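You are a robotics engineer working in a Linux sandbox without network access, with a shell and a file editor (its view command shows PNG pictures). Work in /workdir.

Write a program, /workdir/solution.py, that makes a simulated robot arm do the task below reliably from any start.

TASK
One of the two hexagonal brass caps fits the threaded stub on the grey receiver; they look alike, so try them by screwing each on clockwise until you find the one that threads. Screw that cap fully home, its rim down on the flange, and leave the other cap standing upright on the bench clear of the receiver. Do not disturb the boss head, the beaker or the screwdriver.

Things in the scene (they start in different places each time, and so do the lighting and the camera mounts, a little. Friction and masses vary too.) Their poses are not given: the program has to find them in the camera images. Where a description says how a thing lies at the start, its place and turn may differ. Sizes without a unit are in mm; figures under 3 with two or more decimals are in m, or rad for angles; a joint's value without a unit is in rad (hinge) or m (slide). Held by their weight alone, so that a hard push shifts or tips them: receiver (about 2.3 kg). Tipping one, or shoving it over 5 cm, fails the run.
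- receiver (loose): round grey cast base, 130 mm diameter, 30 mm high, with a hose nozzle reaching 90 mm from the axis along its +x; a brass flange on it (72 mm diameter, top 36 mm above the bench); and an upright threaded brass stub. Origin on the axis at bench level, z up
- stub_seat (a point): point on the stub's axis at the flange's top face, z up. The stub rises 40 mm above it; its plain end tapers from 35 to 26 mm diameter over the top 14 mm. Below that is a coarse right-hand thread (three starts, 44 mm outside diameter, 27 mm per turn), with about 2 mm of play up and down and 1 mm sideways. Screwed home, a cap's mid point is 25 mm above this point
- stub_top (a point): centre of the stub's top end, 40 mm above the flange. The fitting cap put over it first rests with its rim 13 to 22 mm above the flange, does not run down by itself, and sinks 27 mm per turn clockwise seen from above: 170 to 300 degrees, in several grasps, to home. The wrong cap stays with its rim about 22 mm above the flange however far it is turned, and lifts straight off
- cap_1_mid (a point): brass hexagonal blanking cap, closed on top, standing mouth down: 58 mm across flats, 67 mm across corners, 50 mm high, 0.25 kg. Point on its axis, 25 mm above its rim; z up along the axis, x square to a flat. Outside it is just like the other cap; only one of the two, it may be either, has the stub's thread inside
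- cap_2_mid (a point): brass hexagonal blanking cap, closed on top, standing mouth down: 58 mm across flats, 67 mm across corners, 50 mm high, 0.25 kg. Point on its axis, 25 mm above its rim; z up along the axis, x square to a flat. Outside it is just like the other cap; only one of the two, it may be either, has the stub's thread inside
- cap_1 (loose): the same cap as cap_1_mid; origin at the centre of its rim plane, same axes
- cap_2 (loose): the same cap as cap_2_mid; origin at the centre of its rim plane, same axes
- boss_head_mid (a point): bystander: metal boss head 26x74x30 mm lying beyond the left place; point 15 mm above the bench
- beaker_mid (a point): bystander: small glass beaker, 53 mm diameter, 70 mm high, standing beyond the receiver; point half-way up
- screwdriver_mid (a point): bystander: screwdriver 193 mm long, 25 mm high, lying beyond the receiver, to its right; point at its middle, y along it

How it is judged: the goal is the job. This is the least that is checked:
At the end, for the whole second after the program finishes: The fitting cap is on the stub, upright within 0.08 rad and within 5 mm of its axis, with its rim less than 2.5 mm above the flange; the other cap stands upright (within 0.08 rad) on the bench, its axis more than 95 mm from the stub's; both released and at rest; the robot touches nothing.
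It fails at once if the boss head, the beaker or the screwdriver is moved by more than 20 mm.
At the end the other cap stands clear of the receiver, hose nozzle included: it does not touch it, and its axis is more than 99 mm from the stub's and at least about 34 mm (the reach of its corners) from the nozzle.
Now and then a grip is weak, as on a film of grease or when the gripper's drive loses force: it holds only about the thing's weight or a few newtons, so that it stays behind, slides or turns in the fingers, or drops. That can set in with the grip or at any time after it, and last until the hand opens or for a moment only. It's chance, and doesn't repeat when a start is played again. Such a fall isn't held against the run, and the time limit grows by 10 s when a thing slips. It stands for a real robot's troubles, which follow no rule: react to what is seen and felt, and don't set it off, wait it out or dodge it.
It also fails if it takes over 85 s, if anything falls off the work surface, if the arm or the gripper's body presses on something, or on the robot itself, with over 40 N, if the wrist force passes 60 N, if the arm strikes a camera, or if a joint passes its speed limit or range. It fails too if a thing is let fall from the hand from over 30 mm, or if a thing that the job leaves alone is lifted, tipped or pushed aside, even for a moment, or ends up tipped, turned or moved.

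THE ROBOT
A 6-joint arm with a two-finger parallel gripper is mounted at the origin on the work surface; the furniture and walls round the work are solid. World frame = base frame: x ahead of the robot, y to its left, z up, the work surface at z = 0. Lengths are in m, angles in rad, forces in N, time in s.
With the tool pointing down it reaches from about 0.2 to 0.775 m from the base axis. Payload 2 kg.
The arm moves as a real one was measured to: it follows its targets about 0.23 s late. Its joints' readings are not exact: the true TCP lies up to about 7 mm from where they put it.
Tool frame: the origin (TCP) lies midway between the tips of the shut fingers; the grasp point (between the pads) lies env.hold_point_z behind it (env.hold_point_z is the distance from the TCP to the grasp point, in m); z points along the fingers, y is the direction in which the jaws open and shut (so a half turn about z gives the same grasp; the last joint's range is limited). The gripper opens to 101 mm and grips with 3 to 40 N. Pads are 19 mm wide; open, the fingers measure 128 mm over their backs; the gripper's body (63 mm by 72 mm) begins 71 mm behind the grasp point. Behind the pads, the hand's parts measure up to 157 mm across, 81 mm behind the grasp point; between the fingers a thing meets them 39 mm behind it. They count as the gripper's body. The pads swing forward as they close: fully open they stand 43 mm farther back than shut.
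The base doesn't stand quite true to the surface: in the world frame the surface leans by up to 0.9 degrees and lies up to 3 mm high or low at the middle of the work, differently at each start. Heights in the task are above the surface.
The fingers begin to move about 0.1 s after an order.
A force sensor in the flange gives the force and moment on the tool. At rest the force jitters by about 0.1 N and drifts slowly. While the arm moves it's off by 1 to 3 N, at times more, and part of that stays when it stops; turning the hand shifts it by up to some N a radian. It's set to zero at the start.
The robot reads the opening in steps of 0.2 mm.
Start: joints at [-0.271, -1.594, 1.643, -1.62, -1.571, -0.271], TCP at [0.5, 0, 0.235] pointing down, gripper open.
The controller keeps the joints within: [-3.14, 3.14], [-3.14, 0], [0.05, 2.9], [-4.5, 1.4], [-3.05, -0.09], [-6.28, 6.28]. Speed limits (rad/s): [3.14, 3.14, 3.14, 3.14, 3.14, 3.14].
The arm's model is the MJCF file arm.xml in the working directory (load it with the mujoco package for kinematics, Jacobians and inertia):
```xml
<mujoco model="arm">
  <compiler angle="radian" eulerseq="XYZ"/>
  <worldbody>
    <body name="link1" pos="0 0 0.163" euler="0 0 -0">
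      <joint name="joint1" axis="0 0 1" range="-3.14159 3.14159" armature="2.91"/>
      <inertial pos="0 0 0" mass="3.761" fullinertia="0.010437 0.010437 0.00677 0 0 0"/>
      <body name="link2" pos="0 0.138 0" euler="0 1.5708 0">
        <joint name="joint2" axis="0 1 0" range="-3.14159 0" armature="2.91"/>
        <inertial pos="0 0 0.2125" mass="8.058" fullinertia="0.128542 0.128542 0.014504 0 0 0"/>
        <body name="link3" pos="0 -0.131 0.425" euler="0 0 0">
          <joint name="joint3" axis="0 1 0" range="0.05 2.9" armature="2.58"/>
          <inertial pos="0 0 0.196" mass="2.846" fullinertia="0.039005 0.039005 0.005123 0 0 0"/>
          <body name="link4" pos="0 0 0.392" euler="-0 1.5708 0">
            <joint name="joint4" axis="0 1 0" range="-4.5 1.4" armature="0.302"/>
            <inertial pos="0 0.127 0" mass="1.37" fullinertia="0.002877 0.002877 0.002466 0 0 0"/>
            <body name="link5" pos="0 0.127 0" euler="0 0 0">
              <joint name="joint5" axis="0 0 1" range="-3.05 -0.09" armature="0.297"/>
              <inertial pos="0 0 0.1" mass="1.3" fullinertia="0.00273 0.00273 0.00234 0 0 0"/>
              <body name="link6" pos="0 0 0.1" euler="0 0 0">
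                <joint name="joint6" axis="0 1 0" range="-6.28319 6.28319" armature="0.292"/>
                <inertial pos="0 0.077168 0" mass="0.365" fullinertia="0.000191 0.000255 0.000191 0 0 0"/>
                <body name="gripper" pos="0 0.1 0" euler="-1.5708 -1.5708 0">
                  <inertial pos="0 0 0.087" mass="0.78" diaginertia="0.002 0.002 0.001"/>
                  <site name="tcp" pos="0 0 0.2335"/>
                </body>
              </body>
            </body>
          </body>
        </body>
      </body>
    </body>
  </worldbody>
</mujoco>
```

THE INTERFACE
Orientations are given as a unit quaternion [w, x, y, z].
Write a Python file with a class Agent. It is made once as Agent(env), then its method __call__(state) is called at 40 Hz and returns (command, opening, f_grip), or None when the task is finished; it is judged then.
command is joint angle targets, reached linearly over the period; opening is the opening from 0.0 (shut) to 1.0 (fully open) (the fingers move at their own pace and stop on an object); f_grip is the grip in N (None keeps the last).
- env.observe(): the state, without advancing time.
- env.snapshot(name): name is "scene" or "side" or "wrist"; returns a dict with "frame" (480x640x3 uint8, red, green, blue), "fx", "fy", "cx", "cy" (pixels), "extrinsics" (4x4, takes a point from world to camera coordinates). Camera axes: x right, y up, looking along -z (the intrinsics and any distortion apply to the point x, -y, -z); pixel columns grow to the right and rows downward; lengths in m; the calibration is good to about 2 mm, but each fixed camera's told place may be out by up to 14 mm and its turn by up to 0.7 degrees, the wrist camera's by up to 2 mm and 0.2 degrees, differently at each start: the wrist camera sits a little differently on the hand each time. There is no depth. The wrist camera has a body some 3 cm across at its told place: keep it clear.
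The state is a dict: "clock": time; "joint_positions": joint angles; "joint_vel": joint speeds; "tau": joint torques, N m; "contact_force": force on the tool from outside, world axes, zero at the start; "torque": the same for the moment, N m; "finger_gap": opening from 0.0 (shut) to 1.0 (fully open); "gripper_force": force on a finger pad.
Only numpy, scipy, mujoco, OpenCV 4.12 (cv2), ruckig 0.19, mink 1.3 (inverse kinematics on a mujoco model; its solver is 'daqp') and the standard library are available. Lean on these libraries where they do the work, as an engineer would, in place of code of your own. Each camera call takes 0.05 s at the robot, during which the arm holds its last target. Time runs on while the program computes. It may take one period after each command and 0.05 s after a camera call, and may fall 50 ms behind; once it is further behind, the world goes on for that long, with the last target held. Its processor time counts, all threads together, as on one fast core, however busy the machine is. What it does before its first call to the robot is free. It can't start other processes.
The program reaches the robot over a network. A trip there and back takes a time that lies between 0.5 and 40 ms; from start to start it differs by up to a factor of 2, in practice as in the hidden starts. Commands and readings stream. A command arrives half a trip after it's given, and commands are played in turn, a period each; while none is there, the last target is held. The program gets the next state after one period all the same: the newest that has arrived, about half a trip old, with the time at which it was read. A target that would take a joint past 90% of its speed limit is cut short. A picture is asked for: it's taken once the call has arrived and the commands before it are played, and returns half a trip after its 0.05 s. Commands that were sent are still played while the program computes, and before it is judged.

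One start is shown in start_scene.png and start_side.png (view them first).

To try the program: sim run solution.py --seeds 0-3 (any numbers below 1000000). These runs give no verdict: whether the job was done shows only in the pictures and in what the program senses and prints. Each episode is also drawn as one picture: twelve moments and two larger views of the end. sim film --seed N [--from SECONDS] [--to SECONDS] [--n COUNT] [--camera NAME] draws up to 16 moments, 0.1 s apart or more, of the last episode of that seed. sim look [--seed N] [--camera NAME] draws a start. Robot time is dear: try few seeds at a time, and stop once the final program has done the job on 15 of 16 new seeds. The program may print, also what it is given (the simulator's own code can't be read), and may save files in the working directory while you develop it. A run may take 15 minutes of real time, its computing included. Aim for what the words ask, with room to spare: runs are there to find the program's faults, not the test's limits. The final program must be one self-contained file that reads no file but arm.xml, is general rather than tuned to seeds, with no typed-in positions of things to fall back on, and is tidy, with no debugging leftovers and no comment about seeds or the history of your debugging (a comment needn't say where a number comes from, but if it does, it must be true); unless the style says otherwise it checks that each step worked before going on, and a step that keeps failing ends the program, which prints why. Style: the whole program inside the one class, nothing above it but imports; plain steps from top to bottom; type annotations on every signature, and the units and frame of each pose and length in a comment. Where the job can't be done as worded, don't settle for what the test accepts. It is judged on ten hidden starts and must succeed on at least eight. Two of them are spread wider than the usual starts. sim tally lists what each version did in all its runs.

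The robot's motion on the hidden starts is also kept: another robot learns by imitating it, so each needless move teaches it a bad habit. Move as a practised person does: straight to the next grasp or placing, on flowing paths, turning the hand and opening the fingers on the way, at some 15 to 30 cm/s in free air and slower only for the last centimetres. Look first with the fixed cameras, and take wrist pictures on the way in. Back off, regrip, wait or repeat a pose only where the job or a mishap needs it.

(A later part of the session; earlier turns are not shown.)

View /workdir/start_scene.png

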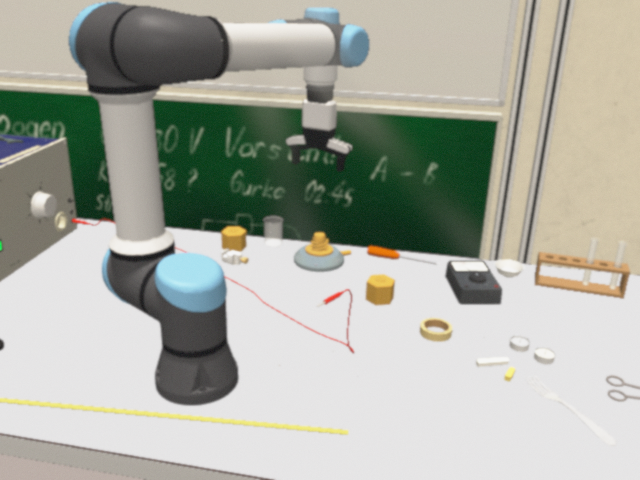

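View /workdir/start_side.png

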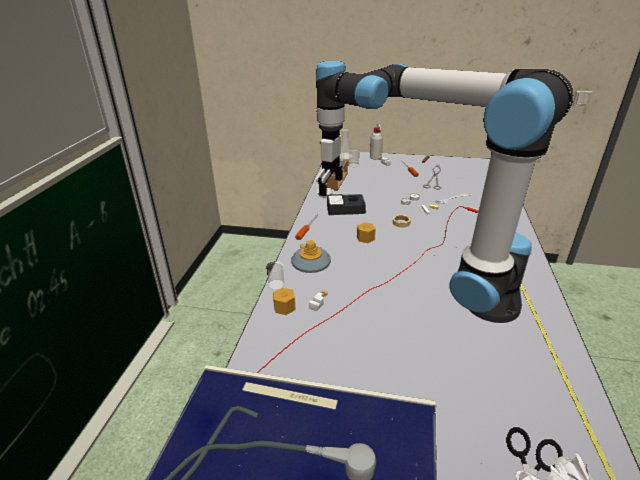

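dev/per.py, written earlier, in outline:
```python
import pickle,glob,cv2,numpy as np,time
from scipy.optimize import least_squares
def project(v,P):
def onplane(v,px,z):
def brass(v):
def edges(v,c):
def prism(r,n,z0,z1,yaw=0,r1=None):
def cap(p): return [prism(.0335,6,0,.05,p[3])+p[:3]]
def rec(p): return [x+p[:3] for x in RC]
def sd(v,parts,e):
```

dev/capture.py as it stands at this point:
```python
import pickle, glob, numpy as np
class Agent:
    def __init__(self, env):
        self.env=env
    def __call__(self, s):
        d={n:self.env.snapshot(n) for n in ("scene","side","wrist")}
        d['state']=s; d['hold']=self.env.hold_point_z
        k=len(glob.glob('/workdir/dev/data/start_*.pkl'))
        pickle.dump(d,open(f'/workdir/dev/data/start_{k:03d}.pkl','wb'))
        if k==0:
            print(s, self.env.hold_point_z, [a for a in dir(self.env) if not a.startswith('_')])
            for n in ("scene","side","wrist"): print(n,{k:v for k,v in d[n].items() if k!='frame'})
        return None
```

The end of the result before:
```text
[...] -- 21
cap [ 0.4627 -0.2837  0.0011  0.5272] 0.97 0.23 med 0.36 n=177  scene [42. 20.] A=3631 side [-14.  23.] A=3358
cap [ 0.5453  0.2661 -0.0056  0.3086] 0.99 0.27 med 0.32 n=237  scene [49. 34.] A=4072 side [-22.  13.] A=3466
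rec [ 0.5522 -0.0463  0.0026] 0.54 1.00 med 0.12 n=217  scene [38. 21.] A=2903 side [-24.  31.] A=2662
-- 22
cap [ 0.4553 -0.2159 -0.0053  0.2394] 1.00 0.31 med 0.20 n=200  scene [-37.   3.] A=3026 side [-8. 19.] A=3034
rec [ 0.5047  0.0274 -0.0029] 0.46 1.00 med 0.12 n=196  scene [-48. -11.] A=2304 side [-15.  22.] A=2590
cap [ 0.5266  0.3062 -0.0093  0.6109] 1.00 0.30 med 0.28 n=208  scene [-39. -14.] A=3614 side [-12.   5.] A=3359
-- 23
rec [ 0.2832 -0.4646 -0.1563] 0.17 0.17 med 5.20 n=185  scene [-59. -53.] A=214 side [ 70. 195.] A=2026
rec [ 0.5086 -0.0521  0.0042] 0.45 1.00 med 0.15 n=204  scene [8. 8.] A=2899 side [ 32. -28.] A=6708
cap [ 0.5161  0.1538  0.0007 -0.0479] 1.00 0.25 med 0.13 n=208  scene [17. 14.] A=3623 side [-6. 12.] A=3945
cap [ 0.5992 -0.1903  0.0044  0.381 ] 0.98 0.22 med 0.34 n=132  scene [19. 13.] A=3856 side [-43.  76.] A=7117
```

```bash
cd /workdir; cat > dev/exp1.py <<'E'
import sys; sys.path.insert(0,'/workdir/dev')
import pickle, numpy as np, mujoco, cv2, time
from per import *
class Agent:
    def __init__(s, env):
        s.env=env; s.m=mujoco.MjModel.from_xml_path('arm.xml'); s.d=mujoco.MjData(s.m); s.g=s.run(); s.log=[]; s.pics=[]; s.op=1.; s.f=20; s.tag=''
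    def fk(s,q):
        s.d.qpos[:]=q; mujoco.mj_kinematics(s.m,s.d); mujoco.mj_comPos(s.m,s.d); return s.d.site_xpos[0].copy(), s.d.site_xmat[0].reshape(3,3).copy()
    def ik(s,p):
        c,n=np.cos(p[3]),np.sin(p[3]); R=np.array([[c,n,0],[n,-c,0],[0,0,-1]]); q=s.q.copy()
        for _ in range(3):
            x,M=s.fk(q); J=np.zeros((6,6)); mujoco.mj_jacSite(s.m,s.d,J[:3],J[3:],0)
            q+=np.linalg.solve(J,np.r_[p[:3]-x,.5*np.cross(M.T,R.T).sum(0)])
        return q
    def __call__(s,st):
        s.s=st
        try: next(s.g)
        except StopIteration:
            pickle.dump((s.log,s.pics),open('/workdir/dev/data/exp1.pkl','wb')); return None
        s.q=s.ik(s.p); x,M=s.fk(st['joint_positions'])
        s.log.append(dict(st,cmd=s.p.copy(),qc=s.q.copy(),x=np.r_[x,np.arctan2(M[1,0],M[0,0])],tag=s.tag))
        return s.q,s.op,s.f
    def go(s,p,T,snap=()):
        a=s.p.copy(); n=int(T*40)
        for i in range(1,n+1):
            u=i/n; s.p=a+(np.array(p)-a)*(10*u**3-15*u**4+6*u**5)
            if i in snap: s.snap()
            yield
    def snap(s):
        v=s.env.snapshot('wrist'); v['t']=s.s['clock']; v['tag']=s.tag; v['after']=s.env.observe(); s.pics.append(v); return v
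    def find(s,v,g,model):
        cs,_=cv2.findContours(brass(v),cv2.RETR_EXTERNAL,cv2.CHAIN_APPROX_NONE); px=project(v,np.r_[g[:2],.035])
        c=max(cs,key=lambda c:cv2.pointPolygonTest(c,tuple(px),True)); r=fit(v,edges(v,c),model,g); print(r); return r[0]
    def run(s):
        s.q=s.s['joint_positions'].copy(); s.p=np.array([.5,0,.235,0]); v=s.snap(); found={}
        cs,_=cv2.findContours(brass(v),cv2.RETR_EXTERNAL,cv2.CHAIN_APPROX_NONE)
        for c in cs:
            if cv2.contourArea(c)<1200: continue
            e=edges(v,c); m=cv2.moments(c); g=onplane(v,(m['m10']/m['m00'],m['m01']/m['m00']),.03)
            y=min(np.arange(6)*np.pi/18,key=lambda y:np.abs(sd(v,cap(np.r_[g[:2],0,y]),e)).mean())
            a=fit(v,e,cap,np.r_[g[:2],0,y]); b=fit(v,e,rec,np.r_[g[:2],0])
            if a[1]>.9 and a[0][1]<0: C=a[0]
            if b[1]>.9: R=b[0]
        print(C,R)
        yaw=(C[3]-np.pi/2+np.pi/6)%(np.pi/3)-np.pi/6
        s.tag='appr'; s.op=.82
        yield from s.go([C[0],C[1],.10,yaw],1.6,(20,32,44,56)); yield from s.go(s.p,.5)
        C=s.find(s.snap(),C,cap); yaw=yaw+(C[3]-np.pi/2-yaw+np.pi/6)%(np.pi/3)-np.pi/6
        s.tag='down'; yield from s.go([C[0],C[1],C[2]+.011,yaw],1.,(20,)); yield from s.go(s.p,.4); s.snap()
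        s.tag='grip'; s.op=0; s.f=25; yield from s.go(s.p,1.); s.snap()
        s.tag='lift'; yield from s.go(s.p+[0,0,.095,0],.9); yield from s.go(s.p,.5); s.snap()
        s.tag='carry'; yield from s.go([R[0],R[1],s.p[2],yaw],1.4,(20,32,44)); yield from s.go(s.p,.5); s.snap()
        s.tag='spin'; yield from s.go(s.p-[0,0,0,5],3.5); yield from s.go(s.p,.6); s.snap()
        s.tag='back'
        for _ in range(3): yield from s.go(s.p+[0,0,0,5/3],1.2); yield from s.go(s.p,.5); s.snap()
        s.tag='lower'; yield from s.go([R[0],R[1],R[2]+.036+.011+.030,yaw],1.); yield from s.go(s.p,.4); b=s.s['contact_force'].copy(); s.snap()
        s.tag='touch'
        while s.s['contact_force'][2]-b[2]<4 and s.p[2]>R[2]+.05: s.p[2]-=.006/40; yield
        s.tag='hold'; yield from s.go(s.p,.8); s.snap()
        s.tag='turn'
        for i in range(400):
            f=s.s['contact_force']-b
            s.p[3]-=.6/40; s.p[2]+=np.clip((f[2]-5)*.0005,-.005,.005)/40; s.p[:2]+=np.clip(f[:2]*.0003,-.003,.003)/40
            if abs(s.s['torque'][2])>.5 or np.linalg.norm(f)>35: break
            yield
        s.tag='stop'; yield from s.go(s.p,.6); s.snap()
        s.tag='open'; s.op=.82; yield from s.go(s.p,.8); s.snap(); yield from s.go(s.p+[0,0,.08,0],.8); yield from s.go(s.p,.4); s.snap()
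E
cat > dev/plot.py <<'E'
import numpy as np,cv2
def plot(t,rows,tags,fn,W=1800,H=190):
    im=np.full((H*len(rows)+20,W,3),255,np.uint8); X=lambda x:(70+(x-t[0])/(t[-1]-t[0])*(W-80))
    col=[(0,0,220),(0,150,0),(220,0,0),(0,0,0),(0,150,200),(200,0,200)]
    for s in np.arange(np.ceil(t[0]),t[-1]):
        cv2.line(im,(int(X(s)),0),(int(X(s)),H*len(rows)),(235,)*3); cv2.putText(im,f'{s:.0f}',(int(X(s)),H*len(rows)+15),0,.4,(0,0,0))
    k=0
    for i in range(len(t)):
        if i==0 or tags[i]!=tags[i-1]:
            k+=1; cv2.line(im,(int(X(t[i])),0),(int(X(t[i])),H*len(rows)),(170,)*3); cv2.putText(im,tags[i],(int(X(t[i])),12+12*(k%3)),0,.4,(0,0,0))
    for r,(name,Y) in enumerate(rows):
        Y=np.array(Y,float).reshape(len(t),-1); lo,hi=np.nanmin(Y),np.nanmax(Y)+1e-9; f=lambda y:H*(r+1)-8-(y-lo)/(hi-lo)*(H-16)
        for y in np.linspace(lo,hi,5): cv2.putText(im,f'{y:.3g}',(2,int(f(y))+4),0,.4,(0,0,0)); cv2.line(im,(70,int(f(y))),(W,int(f(y))),(235,)*3)
        cv2.line(im,(0,H*(r+1)),(W,H*(r+1)),(0,0,0)); cv2.putText(im,name,(75,H*r+60),0,.5,(0,0,0))
        for j in range(Y.shape[1]): cv2.polylines(im,[np.c_[X(t),f(Y[:,j])].astype(np.int32)],False,col[j],1,cv2.LINE_AA)
    cv2.imwrite(fn,im)
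E
cat > dev/p1.py <<'E'
import pickle,sys; from plot import *
L,P=pickle.load(open('dev/data/exp1.pkl','rb')); a,b=(float(x) for x in sys.argv[1:3]); L=[l for l in L if a<=l['clock']<=b]
g=lambda k:np.array([l[k] for l in L]); x=g('x'); c=g('cmd')
plot(g('clock'),[('z',np.c_[c[:,2],x[:,2]]*1e3),('xy',np.c_[c[:,:2]-c[-1,:2],x[:,:2]-c[-1,:2]]*1e3),('yaw',np.c_[c[:,3],np.unwrap(x[:,3])]),('F',g('contact_force')),('T',g('torque')),('gap',g('finger_gap')*100.8),('gf',g('gripper_force'))],g('tag'),'dev/t.png')
E
sim run dev/exp1.py --seeds 1; python dev/p1.py 0 100
```

View /workdir/dev/t.png

```text
seed 1: ran (37.43 s)
  peaks (forces smoothed over 0.04 s; joint_speed as a share of its limit): {'wrist_N': 13.23, 'joint_speed': 0.84}
  printed:
    [ 0.5319 -0.2373 -0.0027  0.8568] [ 0.5196 -0.0063 -0.0001]
    (array([ 0.5311, -0.2343, -0.0008,  0.8634]), np.float64(0.9931972789115646), np.float64(0.28118337144132965))
seed 1 drawn, picture: /workdir/pics/film_25_1.png
1 run
```

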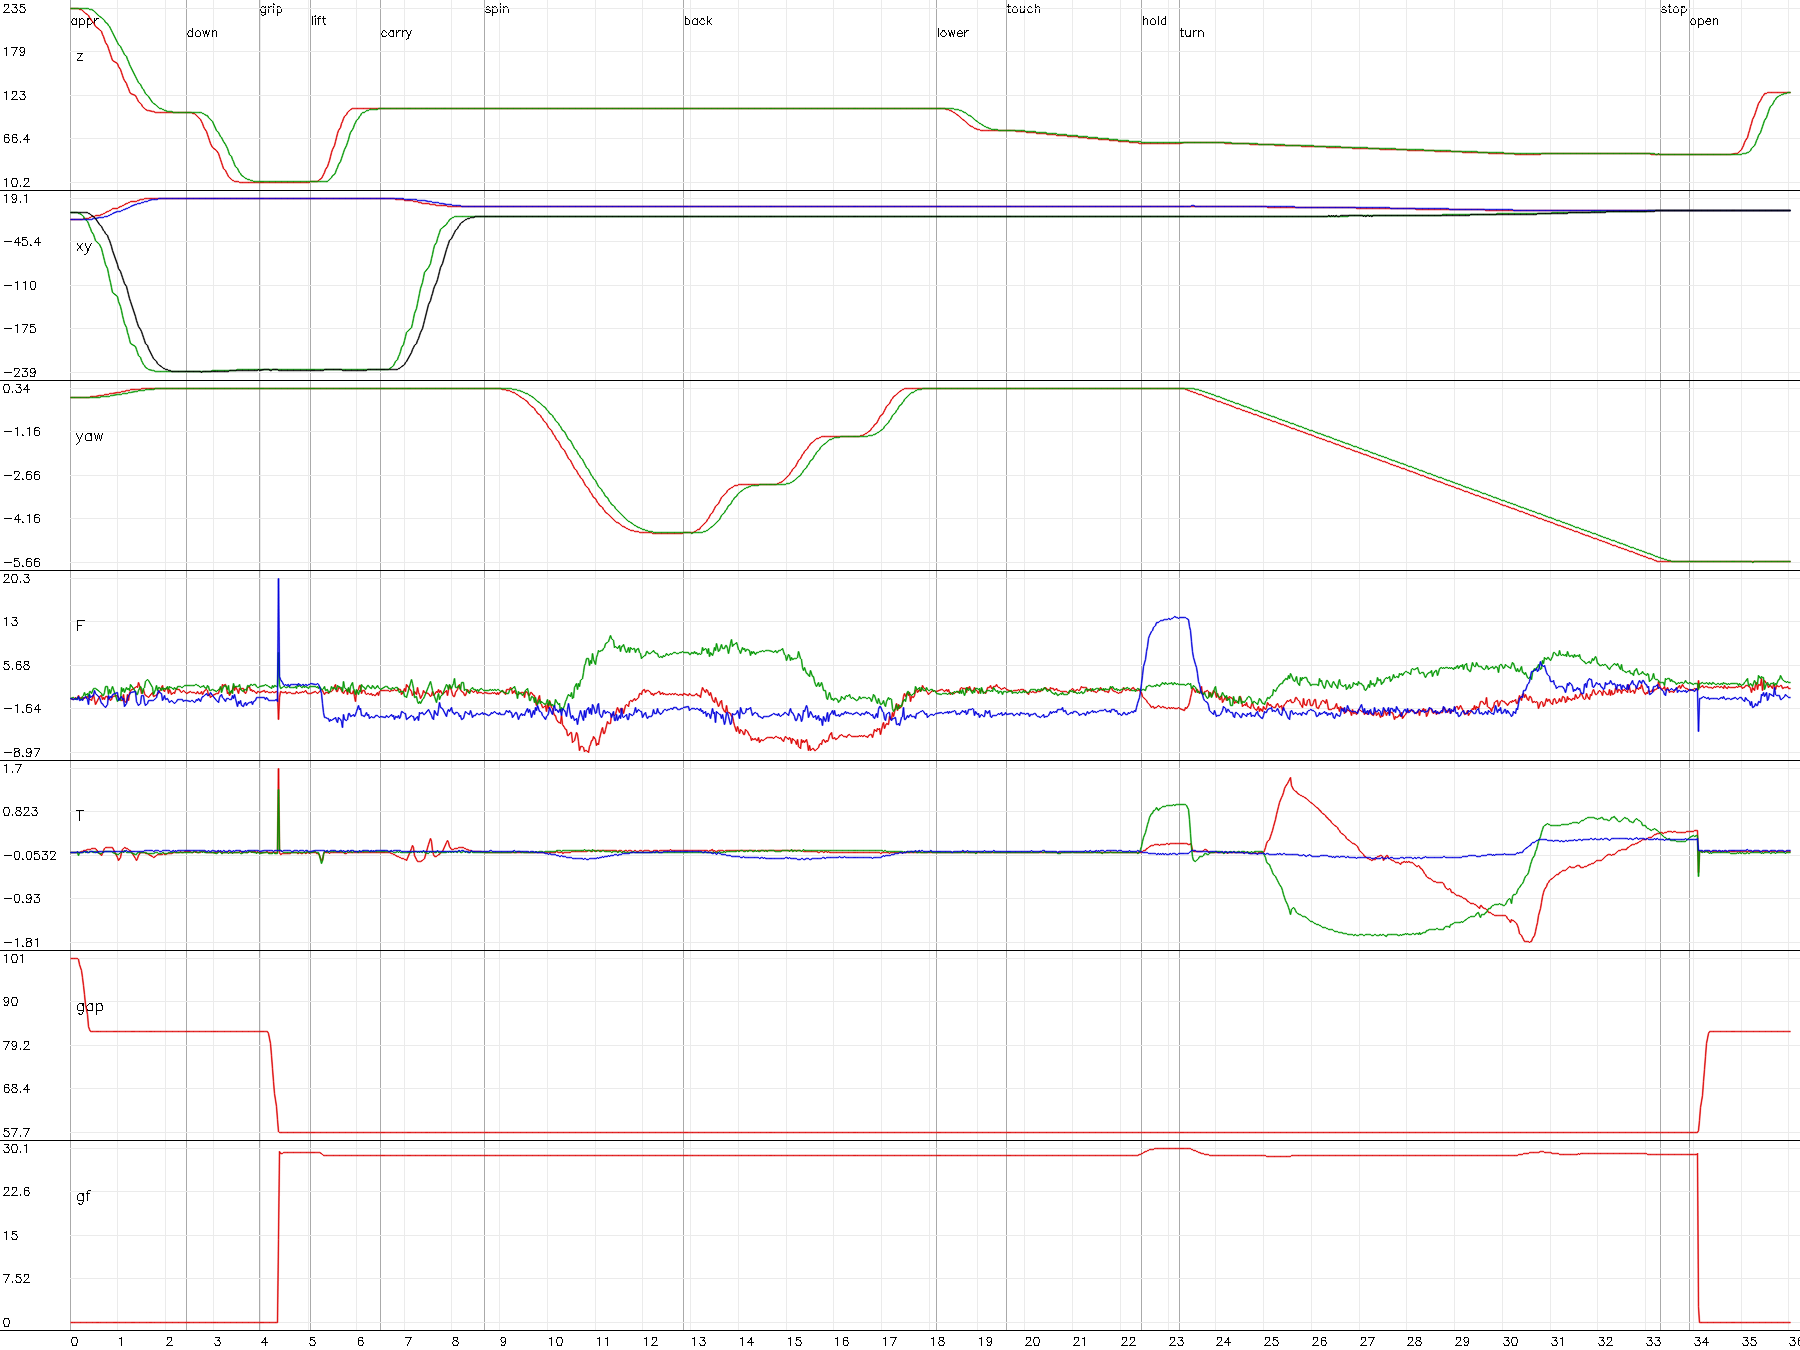

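```bash
cd /workdir; python dev/p1.py 21 35; cat > dev/a1.py <<'E'
import pickle,sys; from per import *
L,P=pickle.load(open('dev/data/exp1.pkl','rb'))
ims=[cv2.resize(p['frame'][:,:,::-1],(480,360)) for p in P]
for i,p in zip(ims,P): cv2.putText(i,f"{p['tag']} {p['t']:.1f}",(5,20),0,.6,(255,255,255))
while len(ims)%4: ims.append(ims[0]*0)
cv2.imwrite('dev/t2.png',np.vstack([np.hstack(ims[i:i+4]) for i in range(0,len(ims),4)]))
g=lambda k:np.array([l[k] for l in L]); t=g('clock'); print(np.unique(np.diff(t).round(3),return_counts=True))
for l in L:
    if 22.2<l['clock']<23.1 or 30.1<l['clock']<31.2 or 4.2<l['clock']<4.5: print(f"{l['clock']:.2f}",l['cmd'][2:]*[1e3,1],l['x'][2:]*[1e3,1],l['contact_force'].round(1),l['torque'].round(3),l['gripper_force'])
E
python dev/a1.py
```

View /workdir/dev/t.png

View /workdir/dev/t2.png

```text
(array([0.025, 0.083, 0.092, 0.1  ]), array([1359,    1,   16,    5]))
4.22 [10.1712  0.3398] [10.2246  0.3398] [ 1.1  1.8 -0.3] [-0.006 -0.016  0.031] 0.0
4.24 [10.1712  0.3398] [10.2016  0.3398] [ 1.2  2.2 -0.3] [-0.002 -0.022  0.035] 0.0
4.27 [10.1712  0.3398] [10.1977  0.3398] [ 1.1  2.  -0.3] [ 0.007 -0.012  0.026] 0.0
4.29 [10.1712  0.3398] [10.1989  0.3398] [ 1.1  2.1 -0.4] [-0.002 -0.016  0.036] 0.0
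4.32 [10.1712  0.3398] [10.1933  0.3398] [ 1.2  2.  -0.2] [ 0.003 -0.015  0.037] 0.0
4.34 [10.1712  0.3398] [10.1894  0.3398] [ 1.1  2.  -0.4] [ 0.007 -0.015  0.039] 0.0
4.37 [10.1712  0.3398] [10.2472  0.3398] [-3.5  7.7 20.3] [1.7   1.258 0.028] 14.19831432576757
4.39 [10.1712  0.3398] [10.446   0.3398] [0.2 2.4 3.7] [-0.     0.033  0.043] 29.468718320131302
4.42 [10.1712  0.3398] [10.4175  0.3398] [1.2 1.8 3.3] [-0.053  0.032  0.027] 29.20430861413479
4.44 [10.1712  0.3398] [10.4266  0.3398] [1.  1.9 2.8] [-0.02   0.015  0.024] 29.205421283841133
4.47 [10.1712  0.3398] [10.4211  0.3398] [1.  2.1 2.3] [-0.018  0.004  0.029] 29.227199032902718
4.49 [10.1712  0.3398] [10.4172  0.3398] [1.  2.1 2.3] [-0.015 -0.006  0.03 ] 29.230428636074066
22.22 [61.5983  0.3398] [62.9338  0.3398] [ 1.4  1.6 -2.3] [0.    0.004 0.027] 28.735337108373642
22.24 [61.4483  0.3398] [62.787   0.3398] [ 1.7  1.5 -2.2] [ 0.    -0.01   0.016] 28.735320791602135
22.27 [61.2983  0.3398] [62.6362  0.3398] [ 1.9  1.3 -2.4] [-0.    -0.003  0.017] 28.73588226735592
22.29 [61.1483  0.3398] [62.4854  0.3398] [ 1.6  1.4 -2. ] [ 0.002 -0.008  0.025] 28.735789731144905
22.32 [60.9983  0.3398] [62.3399  0.3398] [ 1.6  1.2 -2.1] [ 0.006 -0.005  0.02 ] 28.730381280183792
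22.34 [60.8483  0.3398] [62.1952  0.3398] [ 1.4  1.6 -1.5] [ 0.004 -0.008  0.025] 28.753795623779297
22.37 [60.6983  0.3398] [62.0712  0.3398] [ 1.4  1.7 -0.8] [-0.006 -0.024  0.031] 28.83341297507286
22.39 [60.5483  0.3398] [61.9646  0.3398] [1.5 1.6 0.1] [-0.012 -0.002  0.025] 28.901518508791924
22.42 [60.3983  0.3398] [61.8713  0.3398] [1.  1.5 1.1] [-0.01   0.055  0.019] 28.97273898124695
22.44 [60.3983  0.3398] [61.77    0.3398] [1.  1.4 2.5] [0.    0.125 0.013] 29.05670776963234
22.47 [60.3983  0.3398] [61.7043  0.3398] [0.4 1.5 3.9] [0.01  0.215 0.003] 29.16049137711525
22.49 [60.3983  0.3398] [61.6426  0.3398] [0.3 1.5 5.5] [ 0.028  0.306 -0.   ] 29.276528880000114
22.52 [60.3983  0.3398] [61.5726  0.3397] [-0.1  1.4  6.7] [ 0.039  0.396 -0.007] 29.395173713564873
22.54 [60.3983  0.3398] [61.52    0.3398] [-0.3  2.   7.9] [ 0.068  0.482 -0.006] 29.50399786233902
22.57 [60.3983  0.3398] [61.471   0.3397] [-0.6  2.   8.7] [ 0.075  0.553 -0.011] 29.595958963036537
22.59 [60.3983  0.3398] [61.4261  0.3397] [-0.8  2.2 10.1] [ 0.094  0.618 -0.016] 29.672761783003807
22.62 [60.3983  0.3398] [61.3931  0.3397] [-1.1  2.2 10.6] [ 0.111  0.703 -0.02 ] 29.747997298836708
22.64 [60.3983  0.3398] [61.3493  0.3397] [-1.5  2.1 11.3] [ 0.13   0.778 -0.02 ] 29.799887761473656
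22.67 [60.3983  0.3398] [61.3485  0.3398] [-1.2  2.1 11.4] [ 0.13   0.773 -0.023] 29.835132211446762
22.69 [60.3983  0.3398] [61.3214  0.3398] [-1.3  2.1 12.1] [ 0.138  0.837 -0.026] 29.874899983406067
22.72 [60.3983  0.3398] [61.3073  0.3398] [-1.6  2.3 12.1] [ 0.149  0.853 -0.02 ] 29.90439936518669
22.74 [60.3983  0.3398] [61.2986  0.3397] [-1.5  2.1 12.4] [ 0.152  0.863 -0.029] 29.925138875842094
22.77 [60.3983  0.3398] [61.2778  0.3398] [-1.5  2.3 12.8] [ 0.163  0.902 -0.033] 29.945241808891296
22.79 [60.3983  0.3398] [61.2708  0.3398] [-1.2  2.3 12.8] [ 0.155  0.852 -0.033] 29.97194141149521
22.82 [60.3983  0.3398] [61.2734  0.3397] [-1.4  2.1 13. ] [ 0.148  0.876 -0.035] 29.962544292211533
22.84 [60.3983  0.3398] [61.2782  0.3397] [-1.4  2.4 13.2] [ 0.151  0.891 -0.031] 29.972801953554153
22.87 [60.3983  0.3398] [61.2531  0.3398] [-1.4  2.3 13.1] [ 0.164  0.903 -0.035] 29.983273521065712
22.89 [60.3983  0.3398] [61.2569  0.3398] [-1.3  2.7 13.2] [ 0.163  0.924 -0.028] 29.990769401192665
22.92 [60.3983  0.3398] [61.2552  0.3398] [-1.5  2.4 13.3] [ 0.166  0.929 -0.035] 29.997064098715782
22.94 [60.3983  0.3398] [61.2557  0.3397] [-1.4  2.6 13.3] [ 0.166  0.931 -0.03 ] 30.000168085098267
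22.97 [60.3983  0.3398] [61.2588  0.3398] [-1.7  2.5 13.4] [ 0.177  0.937 -0.036] 30.0044097751379
22.99 [60.3983  0.3398] [61.2499  0.3398] [-1.6  2.5 13.4] [ 0.17   0.943 -0.033] 30.008089765906334
23.02 [60.3983  0.3398] [61.2552  0.3397] [-1.5  2.6 13.5] [ 0.168  0.94  -0.037] 30.01065418124199
23.04 [60.3983  0.3398] [61.2446  0.3398] [-1.7  2.5 13.4] [ 0.175  0.946 -0.029] 30.01299597322941
23.07 [60.3983  0.3398] [61.2571  0.3398] [-1.5  2.8 13.5] [ 0.172  0.951 -0.034] 30.015315860509872
23.09 [60.3983  0.3398] [61.2511  0.3398] [-1.7  2.4 13.5] [ 0.174  0.953 -0.028] 30.016236305236816
30.12 [46.706  -3.7552] [47.4041  2.6838] [-1.2  5.4 -2.1] [-1.331 -0.978 -0.036] 28.782670721411705
30.14 [46.6446 -3.7702] [47.3367  2.6688] [-0.6  5.3 -2.5] [-1.369 -0.924 -0.043] 28.771598786115646
30.17 [46.5804 -3.7852] [47.2738  2.6538] [-0.5  5.2 -2.7] [-1.417 -0.949 -0.043] 28.771309331059456
30.19 [46.5135 -3.8002] [47.2153  2.6388] [-0.6  5.5 -2.9] [-1.357 -1.031 -0.035] 28.772622048854828
30.22 [46.4474 -3.8152] [47.1667  2.6238] [-0.3  6.  -2.9] [-1.367 -0.894 -0.049] 28.759442791342735
30.24 [46.3903 -3.8302] [47.0934  2.6088] [-0.5  5.9 -2.1] [-1.382 -0.846 -0.047] 28.75871792435646
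30.27 [46.3296 -3.8452] [47.0253  2.5938] [-0.2  5.  -2.4] [-1.421 -0.839 -0.041] 28.759616911411285
30.29 [46.2788 -3.8602] [46.9664  2.5788] [-0.8  4.6 -1.6] [-1.426 -0.819 -0.022] 28.763607814908028
30.32 [46.2255 -3.8752] [46.9     2.5638] [-0.8  5.  -1.8] [-1.467 -0.778 -0.011] 28.841245025396347
30.34 [46.1847 -3.8902] [46.8774  2.5488] [-0.   4.6 -0.8] [-1.536 -0.733 -0.016] 28.904680162668228
30.37 [46.1545 -3.9052] [46.8514  2.5338] [0.6 4.7 0. ] [-1.635 -0.702 -0.009] 28.940575048327446
30.39 [46.128  -3.9202] [46.8305  2.5188] [-0.3  5.5  0.3] [-1.678 -0.657 -0.   ] 28.981833457946777
30.42 [46.1006 -3.9352] [46.8132  2.5038] [0.7 4.5 0.2] [-1.721 -0.624  0.005] 29.026290625333786
30.44 [46.0876 -3.9502] [46.7836  2.4888] [0.9 4.4 1.4] [-1.761 -0.586  0.028] 29.06739704310894
30.47 [46.0752 -3.9652] [46.7574  2.4738] [0.2 4.1 1.4] [-1.788 -0.523  0.059] 29.106851890683174
30.49 [46.0631 -3.9802] [46.7377  2.4588] [0.8 4.4 1.5] [-1.794 -0.487  0.069] 29.142371490597725
30.52 [46.0631 -3.9952] [46.7276  2.4438] [-0.1  3.6  2.4] [-1.796 -0.452  0.089] 29.171947091817856
30.54 [46.0652 -4.0102] [46.7035  2.4288] [-0.3  3.4  2.6] [-1.801 -0.401  0.115] 29.205337688326836
30.57 [46.0705 -4.0252] [46.683   2.4138] [0.3 3.5 2.8] [-1.806 -0.325  0.141] 29.22417886555195
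30.59 [46.0873 -4.0402] [46.6589  2.3989] [0.4 3.7 3.8] [-1.793 -0.255  0.146] 29.26933117210865
30.62 [46.115  -4.0552] [46.6465  2.3839] [-0.   3.2  4.6] [-1.789 -0.194  0.171] 29.291125237941742
30.64 [46.1412 -4.0702] [46.6211  2.3689] [-0.6  4.4  4.5] [-1.739 -0.116  0.191] 29.31169867515564
30.67 [46.1695 -4.0852] [46.6133  2.3539] [-0.5  5.1  4.7] [-1.675 -0.055  0.197] 29.332192540168762
30.69 [46.2002 -4.1002] [46.5996  2.3389] [-0.6  4.7  4.9] [-1.602  0.012  0.229] 29.34922769665718
30.72 [46.2326 -4.1152] [46.5834  2.324 ] [-0.5  5.3  5. ] [-1.498  0.064  0.234] 29.3616796284914
30.74 [46.2605 -4.1302] [46.5715  2.309 ] [-0.7  5.2  4.7] [-1.408  0.133  0.248] 29.368871301412582
30.77 [46.2903 -4.1452] [46.5636  2.294 ] [-1.7  5.7  4.8] [-1.272  0.221  0.254] 29.379797950387
30.79 [46.3387 -4.1602] [46.5514  2.2791] [-0.7  4.9  6.3] [-1.13   0.315  0.259] 29.392130076885223
30.82 [46.3793 -4.1752] [46.5427  2.2641] [-0.4  5.1  5.7] [-1.001  0.405  0.253] 29.40197914838791
30.84 [46.4199 -4.1902] [46.54    2.2491] [-0.6  6.5  5.7] [-0.892  0.467  0.253] 29.402696639299393
30.87 [46.4579 -4.2052] [46.5301  2.2341] [-1.3  5.9  5.5] [-0.814  0.52   0.268] 29.40036378800869
30.89 [46.4971 -4.2202] [46.5346  2.2192] [-1.1  7.   5.6] [-0.746  0.55   0.252] 29.38268020749092
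30.92 [46.5214 -4.2352] [46.549   2.2042] [0.1 6.6 4.4] [-0.685  0.566  0.252] 29.37138855457306
30.94 [46.5418 -4.2502] [46.5515  2.1892] [-0.5  7.   4.1] [-0.628  0.574  0.248] 29.36321072280407
30.97 [46.5596 -4.2652] [46.5476  2.1742] [-0.1  6.9  3.9] [-0.599  0.563  0.24 ] 29.354512095451355
30.99 [46.5765 -4.2802] [46.5509  2.1592] [-0.1  6.6  3.8] [-0.572  0.557  0.244] 29.30161289870739
31.02 [46.5822 -4.2952] [46.5546  2.1443] [-0.7  6.4  2.9] [-0.552  0.548  0.244] 29.24588978290558
31.04 [46.5885 -4.3102] [46.5579  2.1292] [-0.9  7.2  2.9] [-0.526  0.543  0.244] 29.18377675116062
31.07 [46.5957 -4.3252] [46.5624  2.1142] [-0.2  7.7  3. ] [-0.501  0.544  0.228] 29.135748893022537
31.09 [46.5961 -4.3402] [46.5635  2.0992] [-0.   7.9  2.5] [-0.49   0.539  0.23 ] 29.109882786870003
31.12 [46.5935 -4.3552] [46.5732  2.0842] [-0.2  7.6  2.2] [-0.462  0.538  0.23 ] 29.08747471868992
31.14 [46.5857 -4.3702] [46.5729  2.0693] [-0.8  7.3  1.8] [-0.444  0.544  0.233] 29.069488272070885
31.17 [46.582  -4.3852] [46.5667  2.0543] [-0.5  7.3  2.1] [-0.437  0.543  0.229] 29.051589220762253
31.19 [46.577  -4.4002] [46.574   2.0392] [0.1 8.1 2. ] [-0.41   0.537  0.22 ] 29.037306010723114
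```

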